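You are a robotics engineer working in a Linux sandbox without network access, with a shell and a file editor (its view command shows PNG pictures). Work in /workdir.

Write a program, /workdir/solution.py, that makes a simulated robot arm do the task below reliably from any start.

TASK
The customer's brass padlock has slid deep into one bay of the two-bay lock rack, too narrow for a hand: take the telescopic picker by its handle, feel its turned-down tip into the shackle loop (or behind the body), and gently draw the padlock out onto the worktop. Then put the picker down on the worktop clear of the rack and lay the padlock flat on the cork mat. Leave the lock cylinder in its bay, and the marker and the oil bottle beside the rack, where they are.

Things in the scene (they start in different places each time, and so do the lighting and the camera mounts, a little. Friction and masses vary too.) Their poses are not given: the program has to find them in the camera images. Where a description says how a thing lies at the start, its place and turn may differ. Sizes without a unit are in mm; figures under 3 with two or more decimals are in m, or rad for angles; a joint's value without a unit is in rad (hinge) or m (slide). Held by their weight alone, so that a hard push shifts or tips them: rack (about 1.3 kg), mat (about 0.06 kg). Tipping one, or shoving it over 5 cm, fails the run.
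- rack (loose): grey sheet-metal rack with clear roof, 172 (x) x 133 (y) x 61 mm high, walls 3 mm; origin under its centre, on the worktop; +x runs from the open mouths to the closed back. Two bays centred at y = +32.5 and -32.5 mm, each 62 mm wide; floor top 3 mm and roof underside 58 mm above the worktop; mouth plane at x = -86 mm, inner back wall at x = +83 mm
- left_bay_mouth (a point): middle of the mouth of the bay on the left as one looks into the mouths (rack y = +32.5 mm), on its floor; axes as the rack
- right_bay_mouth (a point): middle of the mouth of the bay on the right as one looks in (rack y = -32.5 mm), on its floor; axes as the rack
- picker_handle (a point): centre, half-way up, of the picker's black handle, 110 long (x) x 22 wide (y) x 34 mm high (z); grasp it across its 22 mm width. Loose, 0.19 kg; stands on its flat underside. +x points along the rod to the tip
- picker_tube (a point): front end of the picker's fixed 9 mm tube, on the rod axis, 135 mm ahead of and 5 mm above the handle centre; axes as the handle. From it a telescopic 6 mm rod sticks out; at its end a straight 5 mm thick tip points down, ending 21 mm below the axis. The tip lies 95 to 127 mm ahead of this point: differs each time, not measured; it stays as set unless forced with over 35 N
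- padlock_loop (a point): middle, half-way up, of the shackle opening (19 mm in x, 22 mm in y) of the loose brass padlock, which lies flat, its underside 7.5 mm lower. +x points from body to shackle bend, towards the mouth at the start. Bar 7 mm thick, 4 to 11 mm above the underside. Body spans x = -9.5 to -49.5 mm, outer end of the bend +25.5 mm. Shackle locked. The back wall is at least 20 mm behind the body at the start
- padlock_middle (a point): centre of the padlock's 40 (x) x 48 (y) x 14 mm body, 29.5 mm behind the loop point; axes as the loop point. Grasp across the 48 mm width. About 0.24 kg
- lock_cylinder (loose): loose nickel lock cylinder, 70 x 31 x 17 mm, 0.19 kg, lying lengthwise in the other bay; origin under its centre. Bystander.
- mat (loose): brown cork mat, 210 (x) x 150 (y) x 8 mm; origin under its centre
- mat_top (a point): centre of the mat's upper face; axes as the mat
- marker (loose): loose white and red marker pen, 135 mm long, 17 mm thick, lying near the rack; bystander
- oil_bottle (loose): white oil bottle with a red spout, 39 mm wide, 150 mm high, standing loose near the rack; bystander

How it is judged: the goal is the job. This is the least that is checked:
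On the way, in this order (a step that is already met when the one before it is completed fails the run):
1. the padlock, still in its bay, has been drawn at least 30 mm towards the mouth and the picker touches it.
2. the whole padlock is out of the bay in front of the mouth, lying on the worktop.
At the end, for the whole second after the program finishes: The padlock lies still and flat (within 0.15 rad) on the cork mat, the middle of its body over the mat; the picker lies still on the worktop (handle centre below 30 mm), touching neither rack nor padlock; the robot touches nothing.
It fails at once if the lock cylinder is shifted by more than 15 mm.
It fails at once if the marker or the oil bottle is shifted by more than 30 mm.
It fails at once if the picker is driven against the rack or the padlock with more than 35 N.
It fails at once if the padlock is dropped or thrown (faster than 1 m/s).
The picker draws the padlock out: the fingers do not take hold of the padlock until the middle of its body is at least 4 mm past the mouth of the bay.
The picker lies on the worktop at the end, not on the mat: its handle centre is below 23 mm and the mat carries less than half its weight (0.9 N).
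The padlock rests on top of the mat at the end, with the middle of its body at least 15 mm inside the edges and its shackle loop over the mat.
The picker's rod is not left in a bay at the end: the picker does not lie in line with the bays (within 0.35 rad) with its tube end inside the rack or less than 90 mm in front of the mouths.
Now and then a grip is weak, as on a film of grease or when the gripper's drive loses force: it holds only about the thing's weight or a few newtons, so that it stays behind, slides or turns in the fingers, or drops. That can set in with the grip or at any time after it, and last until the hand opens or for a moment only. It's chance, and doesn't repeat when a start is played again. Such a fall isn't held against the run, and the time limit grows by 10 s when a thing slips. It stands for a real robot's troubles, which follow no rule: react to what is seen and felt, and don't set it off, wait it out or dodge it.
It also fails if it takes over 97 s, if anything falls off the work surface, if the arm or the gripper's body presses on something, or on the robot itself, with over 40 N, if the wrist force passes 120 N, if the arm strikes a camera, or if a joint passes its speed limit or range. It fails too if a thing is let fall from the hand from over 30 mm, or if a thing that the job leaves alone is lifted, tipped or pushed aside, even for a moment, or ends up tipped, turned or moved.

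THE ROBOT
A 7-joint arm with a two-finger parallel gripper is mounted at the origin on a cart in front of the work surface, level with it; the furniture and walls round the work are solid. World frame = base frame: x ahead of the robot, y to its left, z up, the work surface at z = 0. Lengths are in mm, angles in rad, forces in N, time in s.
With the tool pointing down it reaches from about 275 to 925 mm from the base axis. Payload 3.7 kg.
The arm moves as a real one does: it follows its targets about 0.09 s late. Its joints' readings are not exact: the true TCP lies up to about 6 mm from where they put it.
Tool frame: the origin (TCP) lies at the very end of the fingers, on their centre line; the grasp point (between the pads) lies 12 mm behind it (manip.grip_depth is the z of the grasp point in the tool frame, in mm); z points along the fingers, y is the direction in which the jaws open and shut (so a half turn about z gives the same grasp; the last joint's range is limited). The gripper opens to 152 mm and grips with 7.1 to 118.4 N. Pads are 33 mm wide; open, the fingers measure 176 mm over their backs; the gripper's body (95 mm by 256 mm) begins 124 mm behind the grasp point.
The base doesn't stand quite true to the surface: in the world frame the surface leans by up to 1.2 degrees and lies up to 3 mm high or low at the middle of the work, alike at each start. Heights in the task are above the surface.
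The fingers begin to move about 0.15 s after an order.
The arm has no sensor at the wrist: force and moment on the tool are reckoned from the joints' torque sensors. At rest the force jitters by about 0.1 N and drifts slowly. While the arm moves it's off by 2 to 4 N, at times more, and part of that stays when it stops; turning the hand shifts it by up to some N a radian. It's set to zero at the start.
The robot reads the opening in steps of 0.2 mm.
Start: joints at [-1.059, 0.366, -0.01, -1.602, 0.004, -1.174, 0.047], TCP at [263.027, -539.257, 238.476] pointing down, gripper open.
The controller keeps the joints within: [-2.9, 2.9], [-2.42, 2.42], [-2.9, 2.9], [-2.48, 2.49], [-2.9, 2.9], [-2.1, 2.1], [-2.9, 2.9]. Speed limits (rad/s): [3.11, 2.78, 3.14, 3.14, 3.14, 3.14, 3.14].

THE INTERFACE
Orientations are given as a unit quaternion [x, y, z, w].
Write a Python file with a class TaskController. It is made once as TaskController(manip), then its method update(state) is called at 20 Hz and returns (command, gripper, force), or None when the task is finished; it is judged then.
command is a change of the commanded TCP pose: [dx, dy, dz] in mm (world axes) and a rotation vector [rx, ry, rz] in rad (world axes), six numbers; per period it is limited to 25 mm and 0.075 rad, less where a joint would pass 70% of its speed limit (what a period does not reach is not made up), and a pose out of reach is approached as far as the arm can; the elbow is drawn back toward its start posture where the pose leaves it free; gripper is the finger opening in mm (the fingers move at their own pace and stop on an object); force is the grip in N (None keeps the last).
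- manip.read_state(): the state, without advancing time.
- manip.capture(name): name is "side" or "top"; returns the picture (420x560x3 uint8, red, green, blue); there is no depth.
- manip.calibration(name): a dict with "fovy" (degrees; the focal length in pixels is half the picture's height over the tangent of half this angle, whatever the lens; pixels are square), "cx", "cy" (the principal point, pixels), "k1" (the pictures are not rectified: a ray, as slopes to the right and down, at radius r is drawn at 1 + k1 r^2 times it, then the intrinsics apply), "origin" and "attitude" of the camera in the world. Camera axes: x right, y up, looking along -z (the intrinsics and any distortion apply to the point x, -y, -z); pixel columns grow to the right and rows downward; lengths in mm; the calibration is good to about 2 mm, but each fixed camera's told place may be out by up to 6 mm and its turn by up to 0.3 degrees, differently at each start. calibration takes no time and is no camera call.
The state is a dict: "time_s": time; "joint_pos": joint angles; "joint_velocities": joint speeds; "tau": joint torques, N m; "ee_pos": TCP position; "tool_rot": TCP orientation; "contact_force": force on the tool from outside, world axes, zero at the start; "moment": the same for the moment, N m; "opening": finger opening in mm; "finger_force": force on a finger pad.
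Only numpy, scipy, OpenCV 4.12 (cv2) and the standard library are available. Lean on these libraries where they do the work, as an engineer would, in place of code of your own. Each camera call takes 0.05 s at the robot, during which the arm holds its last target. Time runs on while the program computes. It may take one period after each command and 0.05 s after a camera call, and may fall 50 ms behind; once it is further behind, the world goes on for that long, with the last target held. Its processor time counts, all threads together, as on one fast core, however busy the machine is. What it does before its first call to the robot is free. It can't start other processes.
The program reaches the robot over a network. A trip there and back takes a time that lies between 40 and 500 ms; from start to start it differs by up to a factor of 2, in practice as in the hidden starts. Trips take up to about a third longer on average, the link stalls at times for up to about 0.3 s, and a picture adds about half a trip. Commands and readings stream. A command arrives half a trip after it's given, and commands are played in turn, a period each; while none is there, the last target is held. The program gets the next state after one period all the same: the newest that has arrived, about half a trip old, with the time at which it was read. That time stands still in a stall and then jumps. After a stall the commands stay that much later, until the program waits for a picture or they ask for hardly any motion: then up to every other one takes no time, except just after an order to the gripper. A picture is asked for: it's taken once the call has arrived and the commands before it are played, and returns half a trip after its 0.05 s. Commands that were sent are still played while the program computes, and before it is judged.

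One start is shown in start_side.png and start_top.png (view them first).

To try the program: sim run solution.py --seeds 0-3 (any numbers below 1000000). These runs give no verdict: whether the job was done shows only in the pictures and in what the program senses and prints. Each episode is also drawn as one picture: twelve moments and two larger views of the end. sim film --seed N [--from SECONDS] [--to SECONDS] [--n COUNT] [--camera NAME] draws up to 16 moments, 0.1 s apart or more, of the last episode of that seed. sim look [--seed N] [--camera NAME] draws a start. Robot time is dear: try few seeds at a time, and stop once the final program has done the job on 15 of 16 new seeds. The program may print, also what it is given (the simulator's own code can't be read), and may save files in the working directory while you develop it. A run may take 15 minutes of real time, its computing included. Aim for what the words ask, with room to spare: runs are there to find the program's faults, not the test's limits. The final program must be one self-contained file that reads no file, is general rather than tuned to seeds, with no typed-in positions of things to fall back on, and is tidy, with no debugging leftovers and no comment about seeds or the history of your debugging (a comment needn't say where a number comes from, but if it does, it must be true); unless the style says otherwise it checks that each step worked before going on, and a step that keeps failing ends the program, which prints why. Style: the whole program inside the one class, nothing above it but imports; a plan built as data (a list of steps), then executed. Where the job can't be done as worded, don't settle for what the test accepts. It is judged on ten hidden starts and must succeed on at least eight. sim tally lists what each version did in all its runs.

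View /workdir/start_side.png

View /workdir/start_top.png

```bash
cd /workdir; ls -la; sim --help; sim run --help; sim look --help; sim film --help; nproc; python3 -c "import cv2,scipy,numpy;print(cv2.__version__,scipy.__version__,numpy.__version__)"
```

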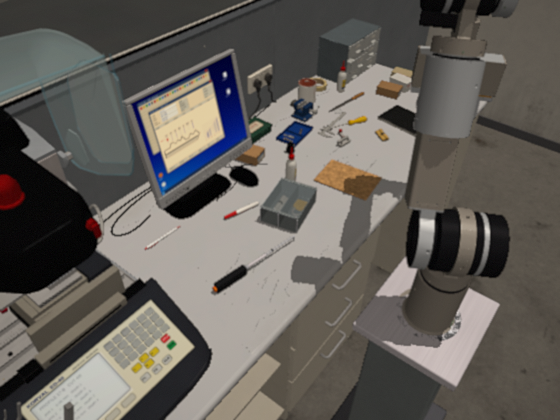

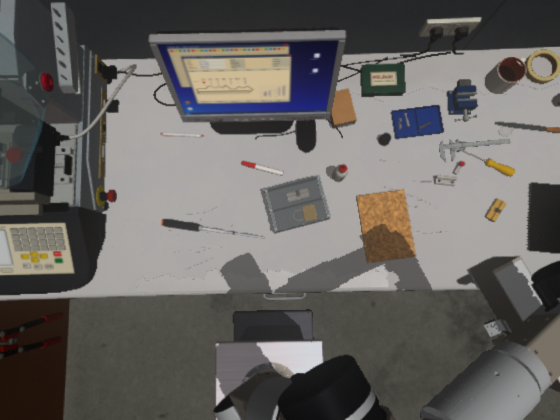

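```text
total 600
drwxr-xr-x  3 agent agent   4096 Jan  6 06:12 .
drwxr-xr-x 23 root  root    4096 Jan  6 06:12 ..
drwxr-xr-x  2 agent agent   4096 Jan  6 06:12 pics
-rw-r--r--  1 agent agent 326723 Jan  1  1970 start_side.png
-rw-r--r--  1 agent agent 273225 Jan  1  1970 start_top.png
usage: sim [-h] {run,look,film,tally} ...

positional arguments:
  {run,look,film,tally}

options:
  -h, --help            show this help message and exit
usage: sim run [-h] [--seeds SEEDS] [--film] program

positional arguments:
  program

options:
  -h, --help     show this help message and exit
  --seeds SEEDS
  --film
usage: sim look [-h] [--seed SEED] [--camera CAMERA]

options:
  -h, --help       show this help message and exit
  --seed SEED
  --camera CAMERA
usage: sim film [-h] [--seed SEED] [--from START] [--to STOP] [--n N]
                [--camera CAMERA]

options:
  -h, --help       show this help message and exit
  --seed SEED
  --from START
  --to STOP
  --n N
  --camera CAMERA
4
4.12.0 1.16.1 2.3.5
```

```bash
cd /workdir; mkdir -p data; cat > probe.py <<'E'
import numpy as np, pickle, time, os
class TaskController:
    def __init__(s, manip):
        s.m=manip
        print([a for a in dir(manip) if not a.startswith('_')], manip.grip_depth)
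        s.d={'cal':{n:manip.calibration(n) for n in('top','side')}}
        print(s.d['cal']); print(manip.read_state())
    def update(s, st):
        print(st['time_s'])
        for n in('top','side'):
            s.d[n]=[s.m.capture(n) for _ in range(2)]
            print(s.m.read_state()['time_s'])
        k=len(os.listdir('/workdir/data'))
        pickle.dump(s.d,open('/workdir/data/s%d_%d.pkl'%(k,int(s.d['cal']['top']['origin'][0]*100)),'wb'))
        return None
E
sim run probe.py --seeds 0-7; ls data pics; sim look --seed 1
```

```text
seed 0: ran (1.91 s)
  peaks (forces smoothed over 0.04 s; joint_speed as a share of its limit): {'wrist_N': 0.03, 'joint_speed': 0.0}
  printed:
    ['Unreachable', 'calibration', 'capture', 'grip_depth', 'read_state'] -11.5
    {'top': {'fovy': 50.40588169893477, 'cx': 276.3595189124764, 'cy': 204.19242768837418, 'k1': 0.049291978972946425, 'origin': array([ 389.93770357,   12.92250415, 1348.62820009]), 'attitude': array([ 0.03937904, -0.05195299, -0.70425283,  0.70694988])}, 'side': {'fovy': 47.15914722183414, 'cx': 279.18173299548255, 'cy': 208.10486232924887, 'k1': -0.022404681326022417, 'origin': array([-144.19180045,  906.85770484, 1059.85292389]), 'attitude': array([-0.12763804,  0.39381128,  0.86637214, -0.27932154])}}
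    {'time_s': 0.0, 'joint_pos': array([-1.05922043,  0.36686488, -0.01000565, -1.60256675,  0.00402432,
           -1.17368732,  0.04680679]), 'joint_velocities': array([-0.00372396, -0.00158032, -0.00306671,  0.00031088,  0.00183735,
            0.00529252,  0.00048928]), 'tau': array([ 5.53292310e-01, -6.75540346e+01, -2.21707442e+00,  2.10134244e+01,
           -1.09602038e+00, -1.35008002e-01,  3.44599096e-02]), 'ee_pos': array([ 262.87528835, -538.79753372,  237.75962514]), 'tool_rot': array([ 8.48069501e-01, -5.29884469e-01, -6.27569864e-04, -4.21174774e-04]), 'contact_force': array([0., 0., 0.]), 'moment': array([-0.00249398, -0.0016132 , -0.00375133]), 'finger_force': 0.0, 'opening': 152.468}
    0.0
    0.2667
    0.575
seed 1: ran (2.15 s)
  peaks (forces smoothed over 0.04 s; joint_speed as a share of its limit): {'wrist_N': 0.03, 'joint_speed': 0.0}
  printed:
    ['Unreachable', 'calibration', 'capture', 'grip_depth', 'read_state'] -11.5
    {'top': {'fovy': 50.40588169893477, 'cx': 276.3595189124764, 'cy': 204.19242768837418, 'k1': 0.049291978972946425, 'origin': array([ 389.70752724,    2.16146203, 1344.31659807]), 'attitude': array([-0.02942647,  0.04469782,  0.71246068, -0.69966847])}, 'side': {'fovy': 47.15914722183414, 'cx': 279.18173299548255, 'cy': 208.10486232924887, 'k1': -0.022404681326022417, 'origin': array([-126.57577345,  912.22012611, 1082.94691718]), 'attitude': array([-0.11983283,  0.38926756,  0.87106155, -0.27452257])}}
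    {'time_s': 0.0, 'joint_pos': array([-1.05921598,  0.36686896, -0.01001185, -1.60257118,  0.00402558,
           -1.17367555,  0.04679799]), 'joint_velocities': array([-0.00317369, -0.00018281,  0.00411269,  0.00356628,  0.00230971,
            0.00243616,  0.00156737]), 'tau': array([ 5.58305488e-01, -6.75167318e+01, -2.19914160e+00,  2.10578292e+01,
           -1.06279151e+00, -1.20681111e-01,  3.38758480e-02]), 'ee_pos': array([ 262.87553163, -538.79900716,  237.75561446]), 'tool_rot': array([ 8.48071342e-01, -5.29881524e-01, -6.26408333e-04, -4.19885559e-04]), 'contact_force': array([0., 0., 0.]), 'moment': array([ 0.00370185, -0.00846967,  0.00250584]), 'finger_force': 0.0, 'opening': 152.468}
    0.0
    0.35
    0.8
seed 2: ran (2.2 s)
  peaks (forces smoothed over 0.04 s; joint_speed as a share of its limit): {'wrist_N': 0.03, 'joint_speed': 0.0}
  printed:
    ['Unreachable', 'calibration', 'capture', 'grip_depth', 'read_state'] -11.5
    {'top': {'fovy': 50.40588169893477, 'cx': 276.3595189124764, 'cy': 204.19242768837418, 'k1': 0.049291978972946425, 'origin': array([ 376.02160605,   -4.8995481 , 1373.32236326]), 'attitude': array([-0.04042944,  0.0484282 ,  0.71573329, -0.69551853])}, 'side': {'fovy': 47.15914722183414, 'cx': 279.18173299548255, 'cy': 208.10486232924887, 'k1': -0.022404681326022417, 'origin': array([-121.50380501,  907.08936686, 1078.10816239]), 'attitude': array([-0.1317254 ,  0.38671984,  0.86792072, -0.28250629])}}
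    {'time_s': 0.0, 'joint_pos': array([-1.05920999,  0.36686911, -0.01000899, -1.60256716,  0.00402073,
           -1.17367198,  0.04680096]), 'joint_velocities': array([ 0.00238484,  0.00131859,  0.00230489, -0.00243249,  0.00184518,
            0.00051609,  0.00040415]), 'tau': array([ 5.52619353e-01, -6.75509715e+01, -2.25489360e+00,  2.10130175e+01,
           -1.08580088e+00, -1.32476313e-01, -5.88897242e-03]), 'ee_pos': array([ 262.88063795, -538.80118373,  237.75723257]), 'tool_rot': array([ 8.48073355e-01, -5.29878309e-01, -6.24015543e-04, -4.16568714e-04]), 'contact_force': array([0., 0., 0.]), 'moment': array([ 0.0009323 ,  0.00486387, -0.00264904]), 'finger_force': 0.0, 'opening': 152.468}
    0.0
    0.4417
    0.85
seed 3: ran (1.87 s)
  peaks (forces smoothed over 0.04 s; joint_speed as a share of its limit): {'wrist_N': 0.03, 'joint_speed': 0.0}
  printed:
    ['Unreachable', 'calibration', 'capture', 'grip_depth', 'read_state'] -11.5
    {'top': {'fovy': 50.40588169893477, 'cx': 276.3595189124764, 'cy': 204.19242768837418, 'k1': 0.049291978972946425, 'origin': array([ 391.26450055,   -5.40721499, 1368.2245361 ]), 'attitude': array([-0.03518317,  0.04412633,  0.71012057, -0.70181464])}, 'side': {'fovy': 47.15914722183414, 'cx': 279.18173299548255, 'cy': 208.10486232924887, 'k1': -0.022404681326022417, 'origin': array([-144.55595226,  904.58030588, 1074.87802239]), 'attitude': array([-0.1208367 ,  0.38994735,  0.85877871, -0.30957822])}}
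    {'time_s': 0.0, 'joint_pos': array([-1.0592143 ,  0.36686831, -0.01001343, -1.60256767,  0.00403157,
           -1.1736779 ,  0.04680236]), 'joint_velocities': array([ 4.20586687e-04,  2.06126943e-03, -6.92841471e-04, -1.55633337e-03,
            2.20612975e-05, -2.70982647e-03, -8.65741222e-05]), 'tau': array([ 5.90491424e-01, -6.75350419e+01, -2.23541821e+00,  2.09789506e+01,
           -1.08677068e+00, -1.10824829e-01,  4.16611031e-02]), 'ee_pos': array([ 262.87801469, -538.79864226,  237.75720765]), 'tool_rot': array([ 8.48069626e-01, -5.29884272e-01, -6.24400642e-04, -4.21604157e-04]), 'contact_force': array([0., 0., 0.]), 'moment': array([-0.00246375, -0.00342505, -0.0052375 ]), 'finger_force': 0.0, 'opening': 152.468}
    0.0
    0.2583
    0.5333
seed 4: ran (1.88 s)
  peaks (forces smoothed over 0.04 s; joint_speed as a share of its limit): {'wrist_N': 0.03, 'joint_speed': 0.0}
  printed:
    ['Unreachable', 'calibration', 'capture', 'grip_depth', 'read_state'] -11.5
    {'top': {'fovy': 50.40588169893477, 'cx': 276.3595189124764, 'cy': 204.19242768837418, 'k1': 0.049291978972946425, 'origin': array([3.91892663e+02, 3.13894085e-01, 1.34094031e+03]), 'attitude': array([-0.03844464,  0.05452312,  0.71651158, -0.69437771])}, 'side': {'fovy': 47.15914722183414, 'cx': 279.18173299548255, 'cy': 208.10486232924887, 'k1': -0.022404681326022417, 'origin': array([-137.55783005,  913.49949252, 1083.50458291]), 'attitude': array([-0.12044235,  0.39636433,  0.85960909, -0.2991006 ])}}
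    {'time_s': 0.0, 'joint_pos': array([-1.05921493,  0.36686915, -0.01001025, -1.6025641 ,  0.0040265 ,
           -1.1736782 ,  0.04679271]), 'joint_velocities': array([-1.04892743e-03, -1.69290428e-03, -1.67780340e-03,  1.19836861e-03,
            1.46529926e-03, -1.17399232e-03, -9.63308602e-05]), 'tau': array([ 5.66006113e-01, -6.75811608e+01, -2.24904987e+00,  2.10198584e+01,
           -1.10374019e+00, -8.33679288e-02, -1.49255724e-02]), 'ee_pos': array([ 262.87876023, -538.80088176,  237.75823522]), 'tool_rot': array([ 8.48073331e-01, -5.29878344e-01, -6.24208620e-04, -4.19477617e-04]), 'contact_force': array([0., 0., 0.]), 'moment': array([ 0.00972822, -0.00698721,  0.01044699]), 'finger_force': 0.0, 'opening': 152.468}
    0.0
    0.2583
    0.5583
seed 5: ran (2.25 s)
  peaks (forces smoothed over 0.04 s; joint_speed as a share of its limit): {'wrist_N': 0.03, 'joint_speed': 0.0}
  printed:
    ['Unreachable', 'calibration', 'capture', 'grip_depth', 'read_state'] -11.5
    {'top': {'fovy': 50.40588169893477, 'cx': 276.3595189124764, 'cy': 204.19242768837418, 'k1': 0.049291978972946425, 'origin': array([3.66355525e+02, 9.79375826e-01, 1.37097894e+03]), 'attitude': array([-0.0418265 ,  0.05507433,  0.71192531, -0.69884169])}, 'side': {'fovy': 47.15914722183414, 'cx': 279.18173299548255, 'cy': 208.10486232924887, 'k1': -0.022404681326022417, 'origin': array([-115.64040496,  901.80113741, 1068.97630099]), 'attitude': array([-0.12592619,  0.38286178,  0.87200659, -0.27778401])}}
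    {'time_s': 0.0, 'joint_pos': array([-1.05921397,  0.36686443, -0.0100114 , -1.60257446,  0.00402735,
           -1.17368379,  0.04679136]), 'joint_velocities': array([-0.00180664, -0.00335752,  0.00119408,  0.00025222,  0.00168076,
           -0.00516625, -0.00227809]), 'tau': array([ 5.81565020e-01, -6.75902211e+01, -2.21486125e+00,  2.09617803e+01,
           -1.11047157e+00, -1.41740405e-01,  4.96826206e-02]), 'ee_pos': array([ 262.87504299, -538.79367421,  237.75691115]), 'tool_rot': array([ 8.48073556e-01, -5.29877976e-01, -6.29003468e-04, -4.22399942e-04]), 'contact_force': array([0., 0., 0.]), 'moment': array([-0.00082215,  0.00220063,  0.00352763]), 'finger_force': 0.0, 'opening': 152.468}
    0.0
    0.5
    0.9
seed 6: ran (2.12 s)
  peaks (forces smoothed over 0.04 s; joint_speed as a share of its limit): {'wrist_N': 0.03, 'joint_speed': 0.0}
  printed:
    ['Unreachable', 'calibration', 'capture', 'grip_depth', 'read_state'] -11.5
    {'top': {'fovy': 50.40588169893477, 'cx': 276.3595189124764, 'cy': 204.19242768837418, 'k1': 0.049291978972946425, 'origin': array([ 374.13710066,  -17.72757986, 1372.16555102]), 'attitude': array([ 0.03869194, -0.04764972, -0.69702556,  0.71441431])}, 'side': {'fovy': 47.15914722183414, 'cx': 279.18173299548255, 'cy': 208.10486232924887, 'k1': -0.022404681326022417, 'origin': array([-141.30859741,  902.18575759, 1084.14623846]), 'attitude': array([-0.12535292,  0.38383578,  0.86571852, -0.29578401])}}
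    {'time_s': 0.0, 'joint_pos': array([-1.05922083,  0.3668637 , -0.01001156, -1.60256958,  0.00401926,
           -1.17367275,  0.04679906]), 'joint_velocities': array([ 0.00028714, -0.00198749, -0.00115106,  0.00147671,  0.00078796,
           -0.0014039 ,  0.00026003]), 'tau': array([ 5.97640703e-01, -6.75186648e+01, -2.21548246e+00,  2.10201161e+01,
           -1.12695473e+00, -1.13355392e-01,  7.83175649e-03]), 'ee_pos': array([ 262.87221236, -538.8036075 ,  237.75968628]), 'tool_rot': array([ 8.48070500e-01, -5.29882879e-01, -6.23581531e-04, -4.15051853e-04]), 'contact_force': array([0., 0., 0.]), 'moment': array([0.00427987, 0.00155749, 0.00198503]), 'finger_force': 0.0, 'opening': 152.468}
    0.0
    0.3833
    0.775
seed 7: ran (1.87 s)
  peaks (forces smoothed over 0.04 s; joint_speed as a share of its limit): {'wrist_N': 0.03, 'joint_speed': 0.0}
  printed:
    ['Unreachable', 'calibration', 'capture', 'grip_depth', 'read_state'] -11.5
    {'top': {'fovy': 50.40588169893477, 'cx': 276.3595189124764, 'cy': 204.19242768837418, 'k1': 0.049291978972946425, 'origin': array([ 391.02261661,   11.03339848, 1340.8933007 ]), 'attitude': array([-0.02461403,  0.05461615,  0.71052526, -0.70111702])}, 'side': {'fovy': 47.15914722183414, 'cx': 279.18173299548255, 'cy': 208.10486232924887, 'k1': -0.022404681326022417, 'origin': array([-142.40024507,  887.75234602, 1054.41297803]), 'attitude': array([-0.12343338,  0.39457094,  0.85851299, -0.30337012])}}
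    {'time_s': 0.0, 'joint_pos': array([-1.0592192 ,  0.3668693 , -0.01001251, -1.60257617,  0.00402654,
           -1.17368235,  0.04679882]), 'joint_velocities': array([ 0.00020941,  0.00030846,  0.00313785, -0.00184574,  0.00140874,
            0.00105198, -0.0015055 ]), 'tau': array([ 6.29833967e-01, -6.75768375e+01, -2.27752279e+00,  2.10546360e+01,
           -1.10648290e+00, -1.75112319e-01,  3.72015869e-02]), 'ee_pos': array([ 262.87098672, -538.79478516,  237.75339516]), 'tool_rot': array([ 8.48069999e-01, -5.29883666e-01, -6.31535539e-04, -4.23133281e-04]), 'contact_force': array([0., 0., 0.]), 'moment': array([-0.00522432,  0.00349865,  0.00947807]), 'finger_force': 0.0, 'opening': 152.468}
    0.0
    0.25
    0.5333
8 run
data:
s0_38993.pkl
s1_38970.pkl
s2_39126.pkl
s3_37602.pkl
s4_36635.pkl
s5_37413.pkl
s6_39189.pkl
s7_39102.pkl

pics:
picture: /workdir/pics/look_1.png
```

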